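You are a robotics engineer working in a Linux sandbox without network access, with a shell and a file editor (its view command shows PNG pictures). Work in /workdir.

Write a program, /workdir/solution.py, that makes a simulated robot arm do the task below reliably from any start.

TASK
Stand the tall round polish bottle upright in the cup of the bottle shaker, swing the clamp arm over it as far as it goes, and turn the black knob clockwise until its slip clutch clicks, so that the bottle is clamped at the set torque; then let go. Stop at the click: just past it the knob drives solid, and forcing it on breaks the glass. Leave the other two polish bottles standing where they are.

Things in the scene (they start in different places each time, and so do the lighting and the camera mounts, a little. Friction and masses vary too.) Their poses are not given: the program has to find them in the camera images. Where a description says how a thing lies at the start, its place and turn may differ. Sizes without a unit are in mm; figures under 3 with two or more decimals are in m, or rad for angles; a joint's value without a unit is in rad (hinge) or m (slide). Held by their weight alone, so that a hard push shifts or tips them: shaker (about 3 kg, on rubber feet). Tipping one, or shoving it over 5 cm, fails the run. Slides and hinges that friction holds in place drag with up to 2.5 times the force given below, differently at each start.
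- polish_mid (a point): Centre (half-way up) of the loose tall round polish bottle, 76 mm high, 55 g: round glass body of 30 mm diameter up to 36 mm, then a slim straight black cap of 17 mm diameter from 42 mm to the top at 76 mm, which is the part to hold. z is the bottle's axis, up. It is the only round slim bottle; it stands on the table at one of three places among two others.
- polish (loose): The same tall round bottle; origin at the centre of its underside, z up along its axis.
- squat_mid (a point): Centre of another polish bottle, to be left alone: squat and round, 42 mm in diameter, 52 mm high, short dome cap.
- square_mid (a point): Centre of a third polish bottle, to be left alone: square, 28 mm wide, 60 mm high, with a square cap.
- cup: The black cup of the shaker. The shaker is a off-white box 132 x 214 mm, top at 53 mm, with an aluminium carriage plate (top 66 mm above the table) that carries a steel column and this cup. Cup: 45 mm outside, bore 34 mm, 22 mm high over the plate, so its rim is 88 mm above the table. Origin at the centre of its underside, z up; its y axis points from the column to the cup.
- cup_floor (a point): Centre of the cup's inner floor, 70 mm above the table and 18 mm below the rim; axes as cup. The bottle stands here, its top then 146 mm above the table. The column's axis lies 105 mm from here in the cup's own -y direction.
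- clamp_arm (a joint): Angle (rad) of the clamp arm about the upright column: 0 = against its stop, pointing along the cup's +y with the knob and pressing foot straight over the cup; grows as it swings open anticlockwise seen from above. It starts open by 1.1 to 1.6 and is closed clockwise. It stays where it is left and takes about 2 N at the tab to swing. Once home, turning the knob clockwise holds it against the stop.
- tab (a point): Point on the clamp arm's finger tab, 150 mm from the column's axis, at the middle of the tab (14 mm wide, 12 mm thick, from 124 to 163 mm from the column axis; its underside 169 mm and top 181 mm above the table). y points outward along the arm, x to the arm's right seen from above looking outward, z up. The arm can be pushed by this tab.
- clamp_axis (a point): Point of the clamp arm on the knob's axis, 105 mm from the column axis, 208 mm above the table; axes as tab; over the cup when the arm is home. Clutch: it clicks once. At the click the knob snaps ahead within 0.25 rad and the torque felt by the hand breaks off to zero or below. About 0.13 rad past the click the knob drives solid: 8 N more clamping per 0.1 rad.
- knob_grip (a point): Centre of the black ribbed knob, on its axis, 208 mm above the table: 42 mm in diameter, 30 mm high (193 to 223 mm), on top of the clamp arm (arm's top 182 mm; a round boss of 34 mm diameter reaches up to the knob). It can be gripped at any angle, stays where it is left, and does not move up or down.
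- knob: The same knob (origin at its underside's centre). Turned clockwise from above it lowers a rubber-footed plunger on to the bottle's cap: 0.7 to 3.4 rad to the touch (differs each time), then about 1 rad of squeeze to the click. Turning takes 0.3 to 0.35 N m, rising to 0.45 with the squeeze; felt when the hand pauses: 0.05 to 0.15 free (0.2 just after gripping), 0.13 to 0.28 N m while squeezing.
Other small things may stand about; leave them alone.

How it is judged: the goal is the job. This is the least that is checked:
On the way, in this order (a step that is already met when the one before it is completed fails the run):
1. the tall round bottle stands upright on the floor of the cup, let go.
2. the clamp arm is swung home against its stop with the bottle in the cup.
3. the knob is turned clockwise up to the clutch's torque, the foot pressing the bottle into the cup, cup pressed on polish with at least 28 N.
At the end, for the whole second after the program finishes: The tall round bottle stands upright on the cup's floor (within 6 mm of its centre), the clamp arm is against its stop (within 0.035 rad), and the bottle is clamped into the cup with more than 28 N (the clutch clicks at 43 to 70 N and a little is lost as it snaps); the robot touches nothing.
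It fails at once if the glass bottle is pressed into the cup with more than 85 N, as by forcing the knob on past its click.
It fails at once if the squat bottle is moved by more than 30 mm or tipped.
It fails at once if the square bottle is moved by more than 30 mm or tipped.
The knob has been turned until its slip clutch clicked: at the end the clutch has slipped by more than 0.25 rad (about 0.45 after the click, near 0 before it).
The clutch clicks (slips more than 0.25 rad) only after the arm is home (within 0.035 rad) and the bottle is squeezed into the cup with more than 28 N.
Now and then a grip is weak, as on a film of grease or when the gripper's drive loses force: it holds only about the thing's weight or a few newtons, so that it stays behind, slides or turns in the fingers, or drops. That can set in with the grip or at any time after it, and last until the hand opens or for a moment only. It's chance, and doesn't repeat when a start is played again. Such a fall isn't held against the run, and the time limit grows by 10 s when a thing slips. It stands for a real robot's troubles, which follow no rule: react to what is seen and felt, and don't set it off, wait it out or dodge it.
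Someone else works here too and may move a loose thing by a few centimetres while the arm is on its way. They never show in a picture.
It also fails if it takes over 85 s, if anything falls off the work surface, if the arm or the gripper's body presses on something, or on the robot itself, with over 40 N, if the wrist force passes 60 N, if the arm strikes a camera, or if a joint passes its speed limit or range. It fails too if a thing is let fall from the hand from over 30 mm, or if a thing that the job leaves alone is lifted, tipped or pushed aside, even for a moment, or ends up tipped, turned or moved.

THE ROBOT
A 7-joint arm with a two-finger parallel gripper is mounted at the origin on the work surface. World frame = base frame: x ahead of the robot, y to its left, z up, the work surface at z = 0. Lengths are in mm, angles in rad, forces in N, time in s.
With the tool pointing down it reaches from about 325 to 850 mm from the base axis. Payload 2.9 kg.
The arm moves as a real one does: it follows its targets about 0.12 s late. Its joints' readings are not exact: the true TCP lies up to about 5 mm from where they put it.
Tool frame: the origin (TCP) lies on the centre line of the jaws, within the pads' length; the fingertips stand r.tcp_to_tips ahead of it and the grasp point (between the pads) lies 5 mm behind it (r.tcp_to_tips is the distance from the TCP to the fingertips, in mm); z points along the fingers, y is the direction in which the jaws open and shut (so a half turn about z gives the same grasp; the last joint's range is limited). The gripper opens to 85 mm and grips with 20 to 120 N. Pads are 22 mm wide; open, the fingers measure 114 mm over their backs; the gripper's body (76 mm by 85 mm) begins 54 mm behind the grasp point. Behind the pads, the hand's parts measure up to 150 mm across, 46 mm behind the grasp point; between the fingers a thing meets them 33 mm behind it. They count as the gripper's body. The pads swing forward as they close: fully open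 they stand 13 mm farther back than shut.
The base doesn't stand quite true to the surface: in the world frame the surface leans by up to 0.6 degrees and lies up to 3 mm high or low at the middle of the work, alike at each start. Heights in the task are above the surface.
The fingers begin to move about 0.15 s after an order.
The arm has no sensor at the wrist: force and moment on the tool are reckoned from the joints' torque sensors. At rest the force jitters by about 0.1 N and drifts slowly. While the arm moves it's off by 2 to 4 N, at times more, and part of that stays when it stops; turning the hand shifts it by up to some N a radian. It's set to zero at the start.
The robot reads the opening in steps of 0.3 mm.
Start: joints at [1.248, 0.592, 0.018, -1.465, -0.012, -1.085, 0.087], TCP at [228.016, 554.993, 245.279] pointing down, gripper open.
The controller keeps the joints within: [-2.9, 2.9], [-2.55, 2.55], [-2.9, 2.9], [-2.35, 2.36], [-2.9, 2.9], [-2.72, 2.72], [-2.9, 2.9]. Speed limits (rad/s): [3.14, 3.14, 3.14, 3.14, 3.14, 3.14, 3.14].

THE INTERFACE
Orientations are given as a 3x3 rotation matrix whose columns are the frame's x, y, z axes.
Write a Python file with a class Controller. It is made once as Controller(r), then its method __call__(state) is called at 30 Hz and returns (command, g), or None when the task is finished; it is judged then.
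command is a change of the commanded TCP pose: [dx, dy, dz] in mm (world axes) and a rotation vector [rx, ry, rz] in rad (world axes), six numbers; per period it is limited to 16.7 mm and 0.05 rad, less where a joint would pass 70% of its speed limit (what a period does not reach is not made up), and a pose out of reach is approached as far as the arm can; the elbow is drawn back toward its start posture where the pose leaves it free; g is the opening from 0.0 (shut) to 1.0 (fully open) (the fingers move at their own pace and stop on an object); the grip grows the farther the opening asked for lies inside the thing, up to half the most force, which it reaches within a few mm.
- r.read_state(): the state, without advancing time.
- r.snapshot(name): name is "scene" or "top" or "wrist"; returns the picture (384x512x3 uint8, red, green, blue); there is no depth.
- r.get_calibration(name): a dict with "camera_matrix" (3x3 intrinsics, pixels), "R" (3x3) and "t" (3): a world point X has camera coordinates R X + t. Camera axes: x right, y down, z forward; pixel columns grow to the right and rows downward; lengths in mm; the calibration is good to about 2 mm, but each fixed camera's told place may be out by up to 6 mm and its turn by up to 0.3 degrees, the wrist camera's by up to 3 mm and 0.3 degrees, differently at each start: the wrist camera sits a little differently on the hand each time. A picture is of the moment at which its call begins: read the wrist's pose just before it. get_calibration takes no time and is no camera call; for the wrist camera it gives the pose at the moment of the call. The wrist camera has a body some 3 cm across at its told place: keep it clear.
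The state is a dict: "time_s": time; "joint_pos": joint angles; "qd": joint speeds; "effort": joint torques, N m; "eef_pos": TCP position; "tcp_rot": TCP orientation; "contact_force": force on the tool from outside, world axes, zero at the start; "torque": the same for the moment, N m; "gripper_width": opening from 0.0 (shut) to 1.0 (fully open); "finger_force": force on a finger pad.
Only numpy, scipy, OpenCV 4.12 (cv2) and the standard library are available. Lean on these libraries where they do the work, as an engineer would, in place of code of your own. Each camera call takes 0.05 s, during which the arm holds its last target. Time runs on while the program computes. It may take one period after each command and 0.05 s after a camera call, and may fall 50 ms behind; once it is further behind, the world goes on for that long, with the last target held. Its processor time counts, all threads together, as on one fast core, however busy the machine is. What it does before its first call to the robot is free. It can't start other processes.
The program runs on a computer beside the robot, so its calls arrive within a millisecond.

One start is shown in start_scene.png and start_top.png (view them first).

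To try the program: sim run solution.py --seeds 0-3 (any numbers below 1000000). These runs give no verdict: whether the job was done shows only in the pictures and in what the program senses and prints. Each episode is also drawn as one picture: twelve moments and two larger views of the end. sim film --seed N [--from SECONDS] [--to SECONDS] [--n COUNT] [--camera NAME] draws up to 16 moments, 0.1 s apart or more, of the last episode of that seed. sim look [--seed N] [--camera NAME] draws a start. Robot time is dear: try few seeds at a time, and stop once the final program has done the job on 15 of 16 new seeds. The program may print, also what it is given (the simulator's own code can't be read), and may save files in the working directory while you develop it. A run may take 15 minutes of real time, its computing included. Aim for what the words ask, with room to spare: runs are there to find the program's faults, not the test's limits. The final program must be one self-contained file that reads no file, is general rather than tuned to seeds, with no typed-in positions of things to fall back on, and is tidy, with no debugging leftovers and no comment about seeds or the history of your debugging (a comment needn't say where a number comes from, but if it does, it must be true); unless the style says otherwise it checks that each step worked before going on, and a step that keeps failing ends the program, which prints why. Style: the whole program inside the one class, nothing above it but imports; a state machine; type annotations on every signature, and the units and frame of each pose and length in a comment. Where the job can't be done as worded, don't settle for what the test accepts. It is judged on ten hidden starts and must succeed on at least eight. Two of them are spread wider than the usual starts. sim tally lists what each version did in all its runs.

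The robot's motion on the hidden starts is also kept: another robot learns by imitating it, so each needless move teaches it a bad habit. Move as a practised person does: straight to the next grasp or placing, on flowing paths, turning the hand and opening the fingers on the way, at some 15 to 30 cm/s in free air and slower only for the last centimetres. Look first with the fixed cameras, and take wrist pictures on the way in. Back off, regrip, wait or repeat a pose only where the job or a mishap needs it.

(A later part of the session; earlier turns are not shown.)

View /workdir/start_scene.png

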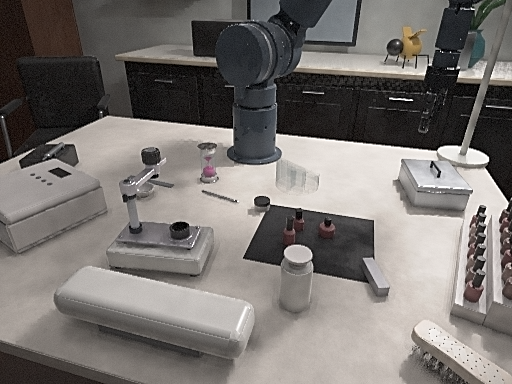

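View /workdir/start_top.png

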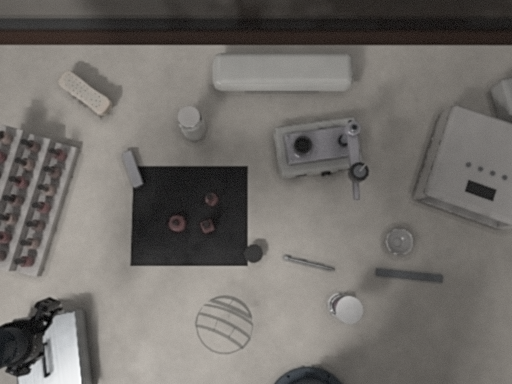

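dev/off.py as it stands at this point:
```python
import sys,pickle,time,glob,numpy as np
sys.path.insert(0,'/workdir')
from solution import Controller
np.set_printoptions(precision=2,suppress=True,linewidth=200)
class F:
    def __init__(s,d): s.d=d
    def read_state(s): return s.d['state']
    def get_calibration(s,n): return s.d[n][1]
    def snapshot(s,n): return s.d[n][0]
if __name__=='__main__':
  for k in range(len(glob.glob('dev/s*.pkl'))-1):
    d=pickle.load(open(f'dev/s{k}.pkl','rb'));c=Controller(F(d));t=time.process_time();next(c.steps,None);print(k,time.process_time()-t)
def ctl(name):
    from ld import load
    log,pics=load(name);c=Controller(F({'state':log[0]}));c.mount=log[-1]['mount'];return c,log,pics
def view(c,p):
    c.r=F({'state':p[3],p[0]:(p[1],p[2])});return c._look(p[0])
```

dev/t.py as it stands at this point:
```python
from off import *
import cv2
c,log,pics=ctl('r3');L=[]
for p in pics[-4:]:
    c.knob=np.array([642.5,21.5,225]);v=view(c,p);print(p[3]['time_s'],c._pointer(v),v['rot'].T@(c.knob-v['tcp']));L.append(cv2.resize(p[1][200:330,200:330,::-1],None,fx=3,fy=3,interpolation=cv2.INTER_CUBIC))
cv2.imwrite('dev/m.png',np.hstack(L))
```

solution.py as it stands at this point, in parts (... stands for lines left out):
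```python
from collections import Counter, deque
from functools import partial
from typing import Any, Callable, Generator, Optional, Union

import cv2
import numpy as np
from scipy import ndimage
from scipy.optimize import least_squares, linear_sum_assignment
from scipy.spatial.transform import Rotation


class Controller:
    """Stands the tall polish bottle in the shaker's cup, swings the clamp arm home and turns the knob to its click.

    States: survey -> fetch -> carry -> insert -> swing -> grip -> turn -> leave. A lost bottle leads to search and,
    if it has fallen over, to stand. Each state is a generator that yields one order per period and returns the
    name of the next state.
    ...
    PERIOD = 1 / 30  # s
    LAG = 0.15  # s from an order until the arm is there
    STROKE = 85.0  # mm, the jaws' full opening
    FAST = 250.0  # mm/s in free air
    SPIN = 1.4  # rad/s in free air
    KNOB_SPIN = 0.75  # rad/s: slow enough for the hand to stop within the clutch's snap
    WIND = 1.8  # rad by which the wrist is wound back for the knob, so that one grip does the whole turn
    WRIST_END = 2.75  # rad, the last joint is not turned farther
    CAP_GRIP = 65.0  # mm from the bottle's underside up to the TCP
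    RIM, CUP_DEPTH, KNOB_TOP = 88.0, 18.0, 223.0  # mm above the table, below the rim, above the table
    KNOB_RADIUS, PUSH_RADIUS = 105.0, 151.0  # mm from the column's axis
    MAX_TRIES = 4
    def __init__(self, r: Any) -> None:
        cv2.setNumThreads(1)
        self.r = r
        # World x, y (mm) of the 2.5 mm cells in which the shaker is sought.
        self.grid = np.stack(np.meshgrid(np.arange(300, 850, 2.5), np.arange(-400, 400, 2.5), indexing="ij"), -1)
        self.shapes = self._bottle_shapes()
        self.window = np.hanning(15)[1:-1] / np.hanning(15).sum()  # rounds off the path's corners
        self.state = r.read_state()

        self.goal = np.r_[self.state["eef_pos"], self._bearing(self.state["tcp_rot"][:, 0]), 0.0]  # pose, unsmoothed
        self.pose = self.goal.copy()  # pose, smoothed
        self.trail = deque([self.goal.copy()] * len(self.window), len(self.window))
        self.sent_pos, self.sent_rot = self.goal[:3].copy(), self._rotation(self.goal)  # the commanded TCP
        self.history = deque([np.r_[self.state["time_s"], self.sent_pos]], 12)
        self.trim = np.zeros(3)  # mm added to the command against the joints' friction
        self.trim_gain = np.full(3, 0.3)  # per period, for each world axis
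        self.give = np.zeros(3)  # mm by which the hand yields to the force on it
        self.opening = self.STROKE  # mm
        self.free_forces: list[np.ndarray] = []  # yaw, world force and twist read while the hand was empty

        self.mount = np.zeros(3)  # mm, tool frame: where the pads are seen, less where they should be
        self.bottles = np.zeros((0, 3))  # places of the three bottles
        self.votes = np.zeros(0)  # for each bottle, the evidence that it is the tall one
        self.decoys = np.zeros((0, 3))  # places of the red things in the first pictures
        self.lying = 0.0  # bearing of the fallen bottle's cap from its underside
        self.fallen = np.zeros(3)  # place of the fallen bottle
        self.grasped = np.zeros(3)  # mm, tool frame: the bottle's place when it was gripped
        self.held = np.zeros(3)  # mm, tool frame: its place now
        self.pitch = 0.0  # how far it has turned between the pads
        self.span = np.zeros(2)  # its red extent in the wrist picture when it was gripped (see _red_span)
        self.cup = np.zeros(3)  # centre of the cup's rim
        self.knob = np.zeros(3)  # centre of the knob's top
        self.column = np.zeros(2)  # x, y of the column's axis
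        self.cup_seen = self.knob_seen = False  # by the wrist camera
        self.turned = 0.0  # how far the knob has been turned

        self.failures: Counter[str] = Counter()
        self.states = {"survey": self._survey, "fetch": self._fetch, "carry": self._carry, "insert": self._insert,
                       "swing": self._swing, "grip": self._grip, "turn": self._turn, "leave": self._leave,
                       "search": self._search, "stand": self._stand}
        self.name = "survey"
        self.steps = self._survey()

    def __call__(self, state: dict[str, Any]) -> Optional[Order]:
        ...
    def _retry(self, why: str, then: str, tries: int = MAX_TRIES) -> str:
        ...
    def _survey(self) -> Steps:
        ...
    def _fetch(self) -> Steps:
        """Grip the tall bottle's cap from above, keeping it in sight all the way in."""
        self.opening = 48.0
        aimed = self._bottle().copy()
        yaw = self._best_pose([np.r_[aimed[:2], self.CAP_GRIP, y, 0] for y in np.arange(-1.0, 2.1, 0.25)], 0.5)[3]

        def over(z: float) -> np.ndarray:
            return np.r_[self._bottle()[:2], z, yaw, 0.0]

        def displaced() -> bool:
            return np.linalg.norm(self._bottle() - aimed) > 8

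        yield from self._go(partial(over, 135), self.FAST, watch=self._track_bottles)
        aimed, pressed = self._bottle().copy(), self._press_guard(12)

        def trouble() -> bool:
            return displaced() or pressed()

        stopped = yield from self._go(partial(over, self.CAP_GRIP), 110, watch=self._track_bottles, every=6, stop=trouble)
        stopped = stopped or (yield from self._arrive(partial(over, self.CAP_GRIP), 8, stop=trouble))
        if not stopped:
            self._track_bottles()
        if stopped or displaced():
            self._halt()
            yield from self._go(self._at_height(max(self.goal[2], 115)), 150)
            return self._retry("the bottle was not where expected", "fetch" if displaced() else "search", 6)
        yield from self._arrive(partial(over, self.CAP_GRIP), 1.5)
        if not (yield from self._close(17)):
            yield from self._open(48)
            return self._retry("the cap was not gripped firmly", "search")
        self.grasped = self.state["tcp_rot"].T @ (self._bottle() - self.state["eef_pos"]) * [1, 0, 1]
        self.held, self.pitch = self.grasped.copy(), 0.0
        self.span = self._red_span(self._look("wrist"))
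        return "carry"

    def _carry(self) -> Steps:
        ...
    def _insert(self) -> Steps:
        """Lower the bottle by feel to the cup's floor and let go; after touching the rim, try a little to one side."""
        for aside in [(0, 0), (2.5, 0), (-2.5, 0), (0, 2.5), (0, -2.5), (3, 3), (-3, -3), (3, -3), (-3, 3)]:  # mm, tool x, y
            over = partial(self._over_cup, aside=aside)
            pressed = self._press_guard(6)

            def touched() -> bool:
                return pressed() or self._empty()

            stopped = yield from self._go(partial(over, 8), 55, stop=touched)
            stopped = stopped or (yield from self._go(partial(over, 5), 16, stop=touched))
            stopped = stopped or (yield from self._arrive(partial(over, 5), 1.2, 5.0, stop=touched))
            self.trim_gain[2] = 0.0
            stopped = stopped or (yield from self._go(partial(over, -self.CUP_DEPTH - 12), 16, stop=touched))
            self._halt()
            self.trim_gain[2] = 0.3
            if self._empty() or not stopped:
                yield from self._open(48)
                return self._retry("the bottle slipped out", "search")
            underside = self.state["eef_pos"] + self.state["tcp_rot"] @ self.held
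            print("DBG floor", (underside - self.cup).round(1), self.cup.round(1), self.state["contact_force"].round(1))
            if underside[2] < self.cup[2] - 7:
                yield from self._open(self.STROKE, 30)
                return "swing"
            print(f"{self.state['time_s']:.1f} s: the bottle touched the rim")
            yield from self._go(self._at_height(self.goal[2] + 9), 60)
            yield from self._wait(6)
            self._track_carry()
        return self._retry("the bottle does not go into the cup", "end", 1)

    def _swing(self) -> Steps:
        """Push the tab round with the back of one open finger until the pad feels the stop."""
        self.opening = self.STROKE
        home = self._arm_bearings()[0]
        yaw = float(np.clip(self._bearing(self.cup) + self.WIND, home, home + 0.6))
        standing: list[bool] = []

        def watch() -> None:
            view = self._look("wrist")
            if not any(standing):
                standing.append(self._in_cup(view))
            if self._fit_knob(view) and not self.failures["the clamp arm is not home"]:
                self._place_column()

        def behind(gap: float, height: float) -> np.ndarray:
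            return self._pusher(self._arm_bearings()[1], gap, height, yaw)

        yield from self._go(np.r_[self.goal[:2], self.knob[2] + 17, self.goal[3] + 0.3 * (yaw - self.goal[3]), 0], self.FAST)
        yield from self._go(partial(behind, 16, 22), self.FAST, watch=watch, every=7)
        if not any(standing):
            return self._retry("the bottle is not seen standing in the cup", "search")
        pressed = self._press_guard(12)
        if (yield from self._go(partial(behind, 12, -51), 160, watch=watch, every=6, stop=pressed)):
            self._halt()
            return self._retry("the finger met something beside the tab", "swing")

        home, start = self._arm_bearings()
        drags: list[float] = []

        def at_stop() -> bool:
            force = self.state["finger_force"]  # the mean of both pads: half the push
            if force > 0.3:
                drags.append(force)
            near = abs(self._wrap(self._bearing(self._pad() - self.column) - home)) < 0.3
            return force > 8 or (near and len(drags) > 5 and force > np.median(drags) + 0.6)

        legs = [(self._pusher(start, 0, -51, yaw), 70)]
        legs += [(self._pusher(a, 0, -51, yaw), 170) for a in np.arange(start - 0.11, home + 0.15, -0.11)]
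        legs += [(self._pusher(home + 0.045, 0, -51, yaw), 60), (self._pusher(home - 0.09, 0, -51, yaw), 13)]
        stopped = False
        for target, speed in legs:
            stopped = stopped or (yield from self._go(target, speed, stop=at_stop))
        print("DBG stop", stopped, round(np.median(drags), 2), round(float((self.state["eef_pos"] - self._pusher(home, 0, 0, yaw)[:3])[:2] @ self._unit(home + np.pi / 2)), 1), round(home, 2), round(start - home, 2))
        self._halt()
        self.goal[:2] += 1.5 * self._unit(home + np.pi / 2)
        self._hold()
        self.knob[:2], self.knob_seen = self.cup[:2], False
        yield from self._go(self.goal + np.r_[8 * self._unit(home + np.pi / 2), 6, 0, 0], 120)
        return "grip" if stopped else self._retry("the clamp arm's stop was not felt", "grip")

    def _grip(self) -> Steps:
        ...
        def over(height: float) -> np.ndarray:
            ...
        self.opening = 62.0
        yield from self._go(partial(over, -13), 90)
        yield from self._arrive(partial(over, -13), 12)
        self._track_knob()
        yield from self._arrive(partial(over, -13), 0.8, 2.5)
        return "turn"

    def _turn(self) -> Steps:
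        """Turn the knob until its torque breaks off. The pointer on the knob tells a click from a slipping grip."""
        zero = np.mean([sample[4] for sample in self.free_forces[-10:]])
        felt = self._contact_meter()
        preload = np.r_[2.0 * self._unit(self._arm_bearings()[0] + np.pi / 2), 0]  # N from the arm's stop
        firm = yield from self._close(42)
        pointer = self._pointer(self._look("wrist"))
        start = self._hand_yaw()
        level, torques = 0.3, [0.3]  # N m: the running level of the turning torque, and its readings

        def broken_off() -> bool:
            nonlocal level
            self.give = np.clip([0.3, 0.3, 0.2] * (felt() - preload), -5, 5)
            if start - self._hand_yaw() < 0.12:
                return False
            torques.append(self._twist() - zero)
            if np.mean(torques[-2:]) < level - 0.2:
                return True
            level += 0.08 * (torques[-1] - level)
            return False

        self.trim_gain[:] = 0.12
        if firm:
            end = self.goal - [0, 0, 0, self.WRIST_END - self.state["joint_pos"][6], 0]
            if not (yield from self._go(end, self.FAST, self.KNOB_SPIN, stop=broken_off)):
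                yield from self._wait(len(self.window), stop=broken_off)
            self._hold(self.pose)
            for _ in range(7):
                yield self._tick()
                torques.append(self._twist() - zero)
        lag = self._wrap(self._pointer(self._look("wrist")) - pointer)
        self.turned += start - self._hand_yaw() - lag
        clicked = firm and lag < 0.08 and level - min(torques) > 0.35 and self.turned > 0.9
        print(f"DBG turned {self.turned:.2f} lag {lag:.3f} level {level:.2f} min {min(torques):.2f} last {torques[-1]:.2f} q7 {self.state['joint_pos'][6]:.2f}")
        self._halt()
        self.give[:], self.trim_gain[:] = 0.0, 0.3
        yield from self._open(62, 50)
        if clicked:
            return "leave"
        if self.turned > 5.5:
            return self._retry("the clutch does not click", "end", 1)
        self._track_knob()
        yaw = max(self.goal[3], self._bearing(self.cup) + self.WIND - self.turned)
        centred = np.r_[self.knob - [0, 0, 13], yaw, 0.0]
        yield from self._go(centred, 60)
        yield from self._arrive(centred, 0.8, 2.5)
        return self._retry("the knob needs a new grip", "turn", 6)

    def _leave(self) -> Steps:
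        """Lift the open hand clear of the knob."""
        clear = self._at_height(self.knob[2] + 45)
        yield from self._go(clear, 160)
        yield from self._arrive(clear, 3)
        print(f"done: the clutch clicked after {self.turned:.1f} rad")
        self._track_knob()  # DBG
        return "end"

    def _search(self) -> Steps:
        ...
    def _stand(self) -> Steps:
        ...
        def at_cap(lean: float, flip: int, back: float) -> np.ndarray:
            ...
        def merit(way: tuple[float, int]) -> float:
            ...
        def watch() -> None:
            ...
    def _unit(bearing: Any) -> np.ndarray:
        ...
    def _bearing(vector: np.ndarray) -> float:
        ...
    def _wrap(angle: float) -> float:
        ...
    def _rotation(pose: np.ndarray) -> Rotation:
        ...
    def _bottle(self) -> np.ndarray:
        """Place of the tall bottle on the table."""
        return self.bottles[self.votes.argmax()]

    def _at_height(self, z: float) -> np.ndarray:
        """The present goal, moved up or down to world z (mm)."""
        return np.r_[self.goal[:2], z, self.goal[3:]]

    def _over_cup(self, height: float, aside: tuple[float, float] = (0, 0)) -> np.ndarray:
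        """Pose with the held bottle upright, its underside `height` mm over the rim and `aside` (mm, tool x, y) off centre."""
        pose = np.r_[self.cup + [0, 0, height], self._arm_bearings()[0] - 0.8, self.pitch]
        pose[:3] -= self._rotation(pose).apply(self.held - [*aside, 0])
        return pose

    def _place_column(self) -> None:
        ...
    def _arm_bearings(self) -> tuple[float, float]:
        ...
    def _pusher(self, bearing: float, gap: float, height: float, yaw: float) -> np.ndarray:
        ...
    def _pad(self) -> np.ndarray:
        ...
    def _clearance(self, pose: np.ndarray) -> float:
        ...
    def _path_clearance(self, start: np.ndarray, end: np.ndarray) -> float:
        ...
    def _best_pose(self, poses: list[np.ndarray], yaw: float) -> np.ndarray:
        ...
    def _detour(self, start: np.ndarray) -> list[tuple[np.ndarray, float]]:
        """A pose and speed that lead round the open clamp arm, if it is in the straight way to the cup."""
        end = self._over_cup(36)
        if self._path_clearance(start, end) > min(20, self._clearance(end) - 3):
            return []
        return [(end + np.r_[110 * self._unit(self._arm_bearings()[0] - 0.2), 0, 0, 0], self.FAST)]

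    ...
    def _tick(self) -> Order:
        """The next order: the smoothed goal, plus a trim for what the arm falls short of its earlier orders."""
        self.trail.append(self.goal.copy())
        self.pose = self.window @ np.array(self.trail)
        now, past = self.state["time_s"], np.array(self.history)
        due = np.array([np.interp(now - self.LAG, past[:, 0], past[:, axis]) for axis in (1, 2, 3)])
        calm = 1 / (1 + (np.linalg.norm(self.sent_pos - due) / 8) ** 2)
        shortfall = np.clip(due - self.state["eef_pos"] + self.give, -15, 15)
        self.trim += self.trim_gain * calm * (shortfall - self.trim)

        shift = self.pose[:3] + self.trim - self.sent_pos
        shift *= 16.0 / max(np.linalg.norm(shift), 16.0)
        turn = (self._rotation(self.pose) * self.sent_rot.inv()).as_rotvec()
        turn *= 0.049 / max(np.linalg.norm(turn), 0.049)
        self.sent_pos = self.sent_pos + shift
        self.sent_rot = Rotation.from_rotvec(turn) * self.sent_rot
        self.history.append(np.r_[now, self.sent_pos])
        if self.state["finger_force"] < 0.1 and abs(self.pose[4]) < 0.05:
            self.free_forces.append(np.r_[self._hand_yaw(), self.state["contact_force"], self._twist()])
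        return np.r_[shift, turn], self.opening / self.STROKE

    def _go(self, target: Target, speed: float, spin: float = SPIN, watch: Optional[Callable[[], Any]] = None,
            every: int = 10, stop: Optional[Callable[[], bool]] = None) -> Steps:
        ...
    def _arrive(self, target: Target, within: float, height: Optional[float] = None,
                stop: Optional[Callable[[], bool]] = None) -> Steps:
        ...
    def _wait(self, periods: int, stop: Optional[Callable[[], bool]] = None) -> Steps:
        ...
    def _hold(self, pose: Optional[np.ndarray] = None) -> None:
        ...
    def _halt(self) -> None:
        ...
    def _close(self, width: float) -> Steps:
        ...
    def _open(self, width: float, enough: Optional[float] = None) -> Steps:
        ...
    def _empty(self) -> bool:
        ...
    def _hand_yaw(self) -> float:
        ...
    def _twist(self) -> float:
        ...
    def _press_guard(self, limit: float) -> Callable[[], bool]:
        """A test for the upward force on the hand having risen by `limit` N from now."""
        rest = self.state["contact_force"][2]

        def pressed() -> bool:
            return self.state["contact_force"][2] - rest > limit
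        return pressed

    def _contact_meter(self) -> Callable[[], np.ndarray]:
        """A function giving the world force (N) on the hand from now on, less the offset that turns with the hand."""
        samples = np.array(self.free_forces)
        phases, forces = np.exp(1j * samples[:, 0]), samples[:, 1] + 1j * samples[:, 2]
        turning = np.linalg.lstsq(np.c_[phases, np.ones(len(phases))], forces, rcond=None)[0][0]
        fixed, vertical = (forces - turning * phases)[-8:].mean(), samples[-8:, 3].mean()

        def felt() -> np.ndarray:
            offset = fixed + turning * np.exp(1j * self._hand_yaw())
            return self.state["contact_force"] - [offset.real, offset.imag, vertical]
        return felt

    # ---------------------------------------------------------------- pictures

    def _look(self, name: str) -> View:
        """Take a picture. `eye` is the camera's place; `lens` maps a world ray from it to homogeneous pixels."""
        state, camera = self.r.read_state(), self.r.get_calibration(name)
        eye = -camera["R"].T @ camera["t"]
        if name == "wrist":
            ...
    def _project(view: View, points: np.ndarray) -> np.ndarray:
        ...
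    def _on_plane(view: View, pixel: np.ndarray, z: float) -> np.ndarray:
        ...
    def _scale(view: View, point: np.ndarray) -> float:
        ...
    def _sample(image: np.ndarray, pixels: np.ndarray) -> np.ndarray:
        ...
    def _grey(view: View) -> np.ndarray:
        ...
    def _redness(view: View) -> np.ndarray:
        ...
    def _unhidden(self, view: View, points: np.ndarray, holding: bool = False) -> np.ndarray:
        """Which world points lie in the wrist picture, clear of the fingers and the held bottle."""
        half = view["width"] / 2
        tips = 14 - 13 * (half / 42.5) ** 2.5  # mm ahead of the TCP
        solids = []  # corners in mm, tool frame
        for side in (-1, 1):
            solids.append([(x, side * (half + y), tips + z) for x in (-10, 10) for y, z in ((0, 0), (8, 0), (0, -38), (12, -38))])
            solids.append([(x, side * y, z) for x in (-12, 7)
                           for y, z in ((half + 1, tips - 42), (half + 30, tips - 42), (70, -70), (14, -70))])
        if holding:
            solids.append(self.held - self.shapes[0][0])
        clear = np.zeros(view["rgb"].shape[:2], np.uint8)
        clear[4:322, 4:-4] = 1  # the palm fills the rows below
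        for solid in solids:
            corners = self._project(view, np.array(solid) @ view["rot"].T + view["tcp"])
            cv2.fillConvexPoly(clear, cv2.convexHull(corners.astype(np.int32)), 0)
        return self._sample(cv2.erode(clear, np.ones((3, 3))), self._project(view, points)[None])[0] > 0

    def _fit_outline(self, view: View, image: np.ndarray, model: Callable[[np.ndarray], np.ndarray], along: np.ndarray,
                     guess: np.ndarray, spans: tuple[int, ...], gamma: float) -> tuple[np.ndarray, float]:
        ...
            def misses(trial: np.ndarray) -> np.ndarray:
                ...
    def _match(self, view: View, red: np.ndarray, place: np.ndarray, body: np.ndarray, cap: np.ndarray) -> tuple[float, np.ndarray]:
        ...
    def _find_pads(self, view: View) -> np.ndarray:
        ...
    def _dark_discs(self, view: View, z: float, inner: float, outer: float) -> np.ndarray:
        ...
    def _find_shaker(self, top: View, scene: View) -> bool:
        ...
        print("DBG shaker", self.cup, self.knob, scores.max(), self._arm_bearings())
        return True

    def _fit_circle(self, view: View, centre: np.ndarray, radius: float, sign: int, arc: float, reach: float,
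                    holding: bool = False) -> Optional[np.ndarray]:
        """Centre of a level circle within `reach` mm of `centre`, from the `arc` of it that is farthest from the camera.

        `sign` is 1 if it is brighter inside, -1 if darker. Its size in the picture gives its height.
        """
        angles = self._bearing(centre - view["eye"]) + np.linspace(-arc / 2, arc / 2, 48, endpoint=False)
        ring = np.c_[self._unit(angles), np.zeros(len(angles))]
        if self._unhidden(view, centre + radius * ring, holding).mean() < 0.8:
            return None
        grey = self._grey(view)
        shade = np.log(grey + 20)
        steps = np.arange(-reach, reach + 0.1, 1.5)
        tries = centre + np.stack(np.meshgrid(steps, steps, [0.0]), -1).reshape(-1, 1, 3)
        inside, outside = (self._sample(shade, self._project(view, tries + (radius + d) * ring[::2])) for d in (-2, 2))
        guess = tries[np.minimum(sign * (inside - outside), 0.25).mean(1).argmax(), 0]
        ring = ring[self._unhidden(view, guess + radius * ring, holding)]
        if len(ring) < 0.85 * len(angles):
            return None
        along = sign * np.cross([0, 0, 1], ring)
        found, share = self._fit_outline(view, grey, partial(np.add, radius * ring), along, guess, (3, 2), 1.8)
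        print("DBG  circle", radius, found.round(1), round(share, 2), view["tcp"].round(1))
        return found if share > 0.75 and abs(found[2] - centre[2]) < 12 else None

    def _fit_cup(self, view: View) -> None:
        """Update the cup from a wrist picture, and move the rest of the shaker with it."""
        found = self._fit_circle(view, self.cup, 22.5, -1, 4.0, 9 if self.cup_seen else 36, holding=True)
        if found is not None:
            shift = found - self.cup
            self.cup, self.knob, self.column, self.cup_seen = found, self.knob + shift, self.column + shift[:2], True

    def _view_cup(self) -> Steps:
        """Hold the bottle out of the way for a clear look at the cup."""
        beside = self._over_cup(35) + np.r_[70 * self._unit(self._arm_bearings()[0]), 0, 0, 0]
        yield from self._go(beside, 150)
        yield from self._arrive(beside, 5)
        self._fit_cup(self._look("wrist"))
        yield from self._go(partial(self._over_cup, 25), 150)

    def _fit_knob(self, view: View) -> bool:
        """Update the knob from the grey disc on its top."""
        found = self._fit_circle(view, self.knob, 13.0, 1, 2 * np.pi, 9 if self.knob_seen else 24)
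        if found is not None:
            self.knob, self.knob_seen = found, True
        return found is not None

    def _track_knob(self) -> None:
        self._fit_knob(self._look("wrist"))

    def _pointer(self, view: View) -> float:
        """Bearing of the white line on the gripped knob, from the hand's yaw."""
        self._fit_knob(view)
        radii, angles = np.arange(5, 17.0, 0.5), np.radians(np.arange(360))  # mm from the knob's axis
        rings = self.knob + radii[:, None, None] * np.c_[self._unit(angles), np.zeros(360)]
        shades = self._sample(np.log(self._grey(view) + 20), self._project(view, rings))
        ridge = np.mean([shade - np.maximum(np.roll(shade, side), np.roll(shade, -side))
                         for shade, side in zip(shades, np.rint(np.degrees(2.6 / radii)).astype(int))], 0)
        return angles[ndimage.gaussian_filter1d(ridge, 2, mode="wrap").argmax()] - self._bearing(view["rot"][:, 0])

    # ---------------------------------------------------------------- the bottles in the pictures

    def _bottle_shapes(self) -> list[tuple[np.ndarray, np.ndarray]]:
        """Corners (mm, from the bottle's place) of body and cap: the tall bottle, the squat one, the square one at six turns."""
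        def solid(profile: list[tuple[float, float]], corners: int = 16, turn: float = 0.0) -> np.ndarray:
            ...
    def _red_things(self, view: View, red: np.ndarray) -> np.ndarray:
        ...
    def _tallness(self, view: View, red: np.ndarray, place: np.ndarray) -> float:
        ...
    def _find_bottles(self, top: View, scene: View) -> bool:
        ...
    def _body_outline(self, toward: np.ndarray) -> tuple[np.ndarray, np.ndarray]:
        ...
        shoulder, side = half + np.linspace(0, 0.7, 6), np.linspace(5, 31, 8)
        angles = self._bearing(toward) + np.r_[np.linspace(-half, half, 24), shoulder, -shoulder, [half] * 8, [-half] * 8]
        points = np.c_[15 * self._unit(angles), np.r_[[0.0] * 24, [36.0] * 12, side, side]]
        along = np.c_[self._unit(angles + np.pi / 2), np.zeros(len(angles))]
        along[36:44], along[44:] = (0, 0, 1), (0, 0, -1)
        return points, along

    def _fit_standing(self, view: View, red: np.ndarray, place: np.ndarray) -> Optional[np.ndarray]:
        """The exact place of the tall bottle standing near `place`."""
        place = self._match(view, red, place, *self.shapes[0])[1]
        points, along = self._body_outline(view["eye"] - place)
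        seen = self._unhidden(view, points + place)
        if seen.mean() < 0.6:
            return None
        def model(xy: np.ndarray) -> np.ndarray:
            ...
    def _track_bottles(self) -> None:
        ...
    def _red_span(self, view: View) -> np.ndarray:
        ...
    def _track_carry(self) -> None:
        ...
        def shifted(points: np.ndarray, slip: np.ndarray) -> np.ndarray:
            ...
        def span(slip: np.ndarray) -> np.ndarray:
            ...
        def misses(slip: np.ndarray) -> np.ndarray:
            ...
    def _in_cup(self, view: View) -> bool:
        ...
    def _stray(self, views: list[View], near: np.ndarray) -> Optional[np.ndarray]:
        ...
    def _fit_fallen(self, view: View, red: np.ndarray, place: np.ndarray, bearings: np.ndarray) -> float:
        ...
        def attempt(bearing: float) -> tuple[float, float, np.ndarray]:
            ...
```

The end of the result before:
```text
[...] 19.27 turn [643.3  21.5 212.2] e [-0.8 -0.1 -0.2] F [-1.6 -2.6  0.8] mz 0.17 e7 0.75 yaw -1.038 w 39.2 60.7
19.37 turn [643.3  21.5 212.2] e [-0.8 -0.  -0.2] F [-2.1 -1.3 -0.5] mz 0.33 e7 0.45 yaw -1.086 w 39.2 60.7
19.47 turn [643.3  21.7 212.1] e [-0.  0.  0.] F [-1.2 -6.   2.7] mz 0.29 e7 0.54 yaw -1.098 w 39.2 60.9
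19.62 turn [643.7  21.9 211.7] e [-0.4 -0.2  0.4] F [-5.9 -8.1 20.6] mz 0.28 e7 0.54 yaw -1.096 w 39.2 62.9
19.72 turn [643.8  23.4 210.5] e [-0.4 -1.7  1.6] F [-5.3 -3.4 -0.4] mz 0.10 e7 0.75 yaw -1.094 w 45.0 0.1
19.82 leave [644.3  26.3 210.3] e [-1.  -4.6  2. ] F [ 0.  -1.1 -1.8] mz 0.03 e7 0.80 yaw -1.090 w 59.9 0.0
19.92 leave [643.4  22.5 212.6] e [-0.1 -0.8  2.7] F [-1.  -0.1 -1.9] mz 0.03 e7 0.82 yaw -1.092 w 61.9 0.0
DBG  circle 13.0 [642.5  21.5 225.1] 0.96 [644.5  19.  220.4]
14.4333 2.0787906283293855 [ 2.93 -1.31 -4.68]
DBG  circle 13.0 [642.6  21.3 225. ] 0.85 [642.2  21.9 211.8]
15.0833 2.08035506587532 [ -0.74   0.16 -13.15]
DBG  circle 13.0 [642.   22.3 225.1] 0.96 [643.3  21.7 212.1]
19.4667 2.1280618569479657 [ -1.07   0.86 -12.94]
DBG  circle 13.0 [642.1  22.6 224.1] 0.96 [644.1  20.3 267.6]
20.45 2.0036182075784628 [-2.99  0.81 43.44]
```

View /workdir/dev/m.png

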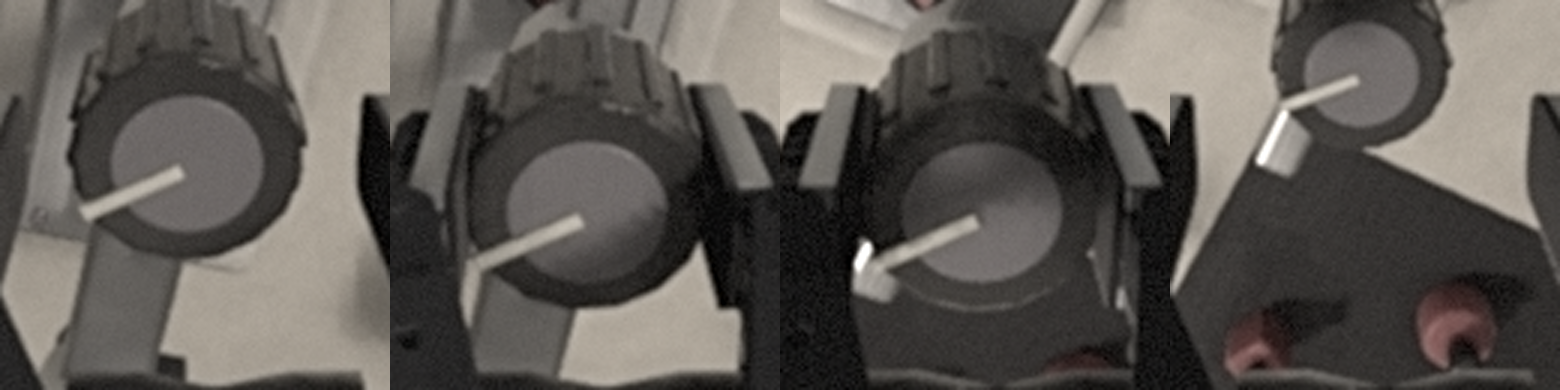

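```bash
cd /workdir; python3 - <<'E'
s=open('solution.py').read()
def rep(a,b,n=1):
    global s
    assert s.count(a)>=1,a
    s=s.replace(a,b)
rep('for x in (-12, 7)','for x in (-12, 9)')
rep('''        return angles[ndimage.gaussian_filter1d(ridge, 2, mode="wrap").argmax()] - self._bearing(view["rot"][:, 0])''',
'''        rough = angles[ndimage.gaussian_filter1d(ridge, 2, mode="wrap").argmax()]
        across = np.arange(-4, 4.01, 0.1)  # mm
        strip = radii[:, None, None] * self._unit(rough) + across[:, None] * self._unit(rough + np.pi / 2)
        shades = self._sample(grey, self._project(view, self.knob + np.pad(strip, ((0, 0), (0, 0), (0, 1)))))
        line = np.maximum(shades - 0.7 * shades.max(1, keepdims=True) - 0.3 * shades.min(1, keepdims=True), 1e-9)
        slope = theilslopes(line @ across / line.sum(1), radii).slope
        return rough + np.arctan(slope) - self._bearing(view["rot"][:, 0])''')
rep('''        shades = self._sample(np.log(self._grey(view) + 20), self._project(view, rings))''','''        grey = self._grey(view)
        shades = self._sample(np.log(grey + 20), self._project(view, rings))''')
rep('np.arange(5, 17.0, 0.5)','np.arange(3, 17.0, 0.5)')
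rep('import Rotation\n','import Rotation\nfrom scipy.stats import theilslopes\n')
# yielding
rep('''        self.give = np.zeros(3)  # mm by which the hand yields to the force on it''','''        self.give: Optional[Callable[[], np.ndarray]] = None  # mm by which the hand yields to the force on it''')
rep('self.state["eef_pos"] + self.give, -15','self.state["eef_pos"] + (self.give() if self.give else 0), -15')
a=s.index('    def _turn(');b=s.index('    def _leave(')
s=s[:a]+'''    def _turn(self) -> Steps:
        """Turn the knob until its torque breaks off. The pointer on the knob tells a click from a slipping grip."""
        zero = np.mean([sample[4] for sample in self.free_forces[-10:]])
        self.give, self.trim_gain[:] = self._yielding(), 0.12
        firm = yield from self._close(42)
        pointer = self._pointer(self._look("wrist"))
        start = self._hand_yaw()
        level, torques = 0.3, [0.3]  # N m: the running level of the turning torque, and its readings

        def broken_off() -> bool:
            nonlocal level
            if start - self._hand_yaw() < 0.12:
                return False
            torques.append(self._twist() - zero)
            if np.mean(torques[-2:]) < level - 0.2:
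                return True
            level += 0.08 * (torques[-1] - level)
            return False

        if firm:
            end = self.goal - [0, 0, 0, self.WRIST_END - self.state["joint_pos"][6], 0]
            if not (yield from self._go(end, self.FAST, self.KNOB_SPIN, stop=broken_off)):
                yield from self._wait(len(self.window), stop=broken_off)
            self._hold(self.pose)
            for _ in range(6):
                yield self._tick()
                torques.append(self._twist() - zero)
        stopped = self._pointer(self._look("wrist"))
        lag = self._wrap(stopped - pointer)  # how far the knob has stayed behind the hand
        self.turned += start - self._hand_yaw() - lag
        yield from self._open(62, 50)
        self.give, self.trim_gain[:] = None, 0.3
        snap = self._wrap(stopped - self._pointer(self._look("wrist")))  # how far it has sprung ahead when let go
        print(f"DBG turned {self.turned:.2f} lag {lag:.3f} snap {snap:.3f} level {level:.2f} min {min(torques):.2f} last {torques[-1]:.2f} q7 {self.state['joint_pos'][6]:.2f}")
        if self.turned > 0.9 and level - min(torques) > 0.35 and (lag < 0.08 or snap > 0.06):
            return "leave"
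        if self.turned > 5.5:
            return self._retry("the clutch does not click", "end", 1)
        yaw = max(self.goal[3], self._bearing(self.cup) + self.WIND - self.turned)
        centred = np.r_[self.knob - [0, 0, 13], yaw, 0.0]
        yield from self._go(centred, 60)
        yield from self._arrive(centred, 0.8, 2.5)
        return self._retry("the knob needs a new grip", "turn", 6)

'''+s[b:]
a=s.index('    def _contact_meter(');b=s.index('    # ---------------------------------------------------------------- pictures')
s=s[:a]+'''    def _yielding(self) -> Callable[[], np.ndarray]:
        """A function giving how far (mm) the hand should yield to the knob, while holding the arm lightly to its stop.

        The force reading has an offset that turns with the hand; it is estimated from the readings in free air.
        """
        samples = np.array(self.free_forces)
        phases, forces = np.exp(1j * samples[:, 0]), samples[:, 1] + 1j * samples[:, 2]
        turning = np.linalg.lstsq(np.c_[phases, np.ones(len(phases))], forces, rcond=None)[0][0]
        fixed, vertical = (forces - turning * phases)[-10:].mean(), samples[-10:, 3].mean()
        fixed += 2.0 * np.exp(1j * (self._arm_bearings()[0] + np.pi / 2))  # N from the stop

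        def give() -> np.ndarray:
            offset = fixed + turning * np.exp(1j * self._hand_yaw())
            felt = self.state["contact_force"] - [offset.real, offset.imag, vertical]
            return np.clip(felt * [0.3, 0.3, 0.2], -5, 5)
        return give

'''+s[b:]
# cup fusion
rep('''-> Optional[np.ndarray]:
        """Centre of a level circle''','''-> Optional[tuple[np.ndarray, float]]:
        """Centre of a level circle''')
rep("Its size in the picture gives its height.","Its size in the picture gives its height. The share\n        of it that fits is returned as well.")
rep('return found if share > 0.75 and abs(found[2] - centre[2]) < 12 else None','return (found, share) if share > 0.65 and abs(found[2] - centre[2]) < 12 else None')
a=s.index('    def _fit_cup(');b=s.index('    def _track_knob(')
s=s[:a]+'''    def _fit_cup(self, view: View) -> None:
        """Update the cup from a wrist picture, and move the rest of the shaker with it.

        A picture is sure of the direction to the cup and less so of its distance, so the pictures are weighed that way.
        """
        fit = self._fit_circle(view, self.cup, 22.5, -1, 4.0, 9 if self.cup_seen else 36, holding=True)
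        if fit is None:
            return
        found, share = fit
        ray = (found - view["eye"]) / np.linalg.norm(found - view["eye"])
        weight = (np.eye(3) - np.outer(ray, ray)) / 0.7 ** 2 + np.outer(ray, ray) * (share ** 4 / 2.5) ** 2  # 1 / mm^2
        self.cup_weight = self.cup_weight * np.outer([0.6, 0.6, 0.9], [0.6, 0.6, 0.9]) + weight
        shift = np.linalg.solve(self.cup_weight, weight @ (found - self.cup))
        self.cup, self.knob, self.column = self.cup + shift, self.knob + shift, self.column + shift[:2]
        self.cup_seen = True
        print("DBG  cup", self.cup.round(1))

    def _view_cup(self) -> Steps:
        """Hold the bottle out of the way for a clear look at the cup."""
        beside = self._over_cup(36) + np.r_[70 * self._unit(self.carry_yaw + np.pi / 2), 0, 0, 0]
        yield from self._go(beside, 150)
        yield from self._arrive(beside, 5)
        self._fit_cup(self._look("wrist"))
        yield from self._go(partial(self._over_cup, 30), 150)

    def _fit_knob(self, view: View) -> bool:
        """Update the knob from the grey disc on its top."""
        fit = self._fit_circle(view, self.knob, 13.0, 1, 2 * np.pi, 9 if self.knob_seen else 24)
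        if fit is None or fit[1] < 0.75:
            return False
        self.knob, self.knob_seen = fit[0], True
        return True

'''+s[b:]
rep('''        self.knob = np.zeros(3)''','''        self.cup_weight = np.diag([0, 0, 1 / 3 ** 2])  # 1 / mm^2: how sure that is; at first only the height is known
        self.carry_yaw = 0.0  # the hand's yaw over the cup
        self.knob = np.zeros(3)''')
rep('self._arm_bearings()[0] - 0.8, self.pitch]','self.carry_yaw, self.pitch]')
rep('''        yaw = self._best_pose([np.r_[aimed[:2], self.CAP_GRIP, y, 0] for y in np.arange(-1.0, 2.1, 0.25)], 0.5)[3]''',
'''        self._face_cup(aimed)
        poses = [np.r_[aimed[:2], self.CAP_GRIP, self.carry_yaw + turn, 0] for turn in np.arange(-1.5, 1.6, 0.25)]
        yaw = self._best_pose(poses, self.carry_yaw)[3]''')
rep('''    def _over_cup(''','''    def _face_cup(self, start: np.ndarray) -> None:
        """Choose the carrying yaw so that, coming from `start`, the cup shows beside the bottle in the wrist picture."""
        self.carry_yaw = self._wrap(self._bearing(self.cup[:2] - start[:2]) + 1.65)

    def _over_cup(''')
rep('''        return [(end + np.r_[110 * self._unit(self._arm_bearings()[0] - 0.2), 0, 0, 0], self.FAST)]''','''        via = end[:2] + 110 * self._unit(self._arm_bearings()[0])
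        self._face_cup(via)
        print("DBG detour")
        return [(np.r_[via, end[2], self.carry_yaw, 0], self.FAST)]''')
rep('yield from self._open(self.STROKE, 30)','yield from self._open(48, 28)')
rep('''        self.opening = self.STROKE
        home =''','''        home =''')
rep('''        yield from self._go(partial(behind, 16, 22)''','''        self.opening = self.STROKE
        yield from self._go(partial(behind, 16, 22)''')
rep('''[0, 0, 1], ring)
        found, share = self._fit_outline(view, grey, partial(np.add, radius * ring), along, guess, (3, 2), 1.8)''','''[0, 0, 1], ring)
        found, share = self._fit_outline(view, grey, partial(np.add, radius * ring), along, guess, (3, 2, 1), 1.8)''')
open('solution.py','w').write(s)
E
cat > dev/t.py <<'E'
from off import *
for n,k in ((3,[642.5,21.5,225]),(0,[649,-76,225])):
  c,log,pics=ctl(f'r{n}')
  for p in pics[-5:]:
    c.knob=np.array(k,float);v=view(c,p);print(p[3]['time_s'],c._pointer(v))
for n,cup in ((0,(652.5,-75)),(1,(625,-10)),(2,(595,-22.5)),(3,(642.5,17.5)),(4,(605,97.5))):
    c,log,pics=ctl(f'r{n}');c.held=np.array([-.5,0,64]);c.cup=np.r_[cup,88.];print(n)
    for p in pics:
        if p[0]=='wrist' and p[3]['finger_force']>5 and p[3]['gripper_width']<.3 and np.linalg.norm(p[3]['eef_pos'][:2]-cup)<170: c._fit_cup(view(c,p))
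E
python3 dev/t.py
```

```text
DBG  circle 13.0 [642.6  21.4 225.1] 0.96 [624.9  27.9 248.4]
13.7833 2.040727146585711
DBG  circle 13.0 [642.5  21.4 225. ] 0.96 [644.5  19.  220.4]
14.4333 2.0341425804117543
DBG  circle 13.0 [642.5  21.4 225.1] 0.81 [642.2  21.9 211.8]
15.0833 2.0376808593386326
DBG  circle 13.0 [642.   22.2 225.1] 0.94 [643.3  21.7 212.1]
19.4667 2.052489611278044
DBG  circle 13.0 [642.1  22.6 224.1] 0.96 [644.1  20.3 267.6]
20.45 1.9570134357041558
DBG  circle 13.0 [649.5 -76.3 225.1] 0.98 [630.8 -59.6 248.1]
14.5 0.5540433406205119
DBG  circle 13.0 [649.5 -76.1 225.2] 0.96 [651.1 -75.4 221.4]
15.15 0.5502905591801017
DBG  circle 13.0 [649.4 -75.9 225.7] 0.94 [649.5 -75.5 212.5]
15.9 0.5530585626046514
DBG  circle 13.0 [648.4 -76.1 224.6] 0.96 [650.1 -75.6 212.8]
18.5167 0.5583312828349621
DBG  circle 13.0 [648.6 -75.7 223.6] 0.96 [650.6 -76.9 267.7]
19.5 0.419208297537769
0
DBG  circle 22.5 [651.  -78.6  84.4] 1.0 [598.7  44.2 173.5]
DBG  cup [651.  -78.   85.4]
DBG  circle 22.5 [651.1 -76.6  86.4] 1.0 [615.5   8.1 175.5]
DBG  cup [651.1 -76.9  86. ]
DBG  circle 22.5 [651.  -76.5  86. ] 0.98 [629.6 -24.9 176.6]
DBG  cup [651.  -76.6  86.2]
1
DBG  circle 22.5 [632.5 -22.3  85.4] 1.0 [572.  143.1 173.7]
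DBG  cup [632.4 -21.8  86. ]
DBG  circle 22.5 [632.8 -27.2  80.1] 0.79 [582.2 104.1 175.9]
DBG  cup [632.7 -22.8  85.3]
DBG  circle 22.5 [632.5 -21.1  86.2] 0.98 [597.9  65.1 182.9]
DBG  cup [632.6 -21.3  86. ]
2
DBG  circle 22.5 [600.5  -9.4 100.9] 0.58 [599.3  76.3 181.1]
3
DBG  circle 22.5 [644.3  19.5  85.6] 0.83 [555.7 126.4 182.4]
DBG  cup [644.1  20.5  87.1]
DBG  circle 22.5 [644.1  20.5  86.5] 0.75 [581.2  94.6 184.7]
DBG  cup [644.   20.9  87.3]
DBG  circle 22.5 [643.9  25.1  94.4] 0.6 [608.   62.8 185.8]
4
DBG  circle 22.5 [611.3  95.7  84.6] 0.96 [599.1 243.9 174.3]
DBG  cup [611.5  96.5  85.6]
DBG  circle 22.5 [611.6  96.6  85.3] 1.0 [601.1 204.1 178.3]
DBG  cup [611.6  96.7  85.6]
DBG  circle 22.5 [612.5  98.6  88.1] 0.92 [603.2 154.5 182.3]
DBG  cup [612.   97.7  86.2]
```

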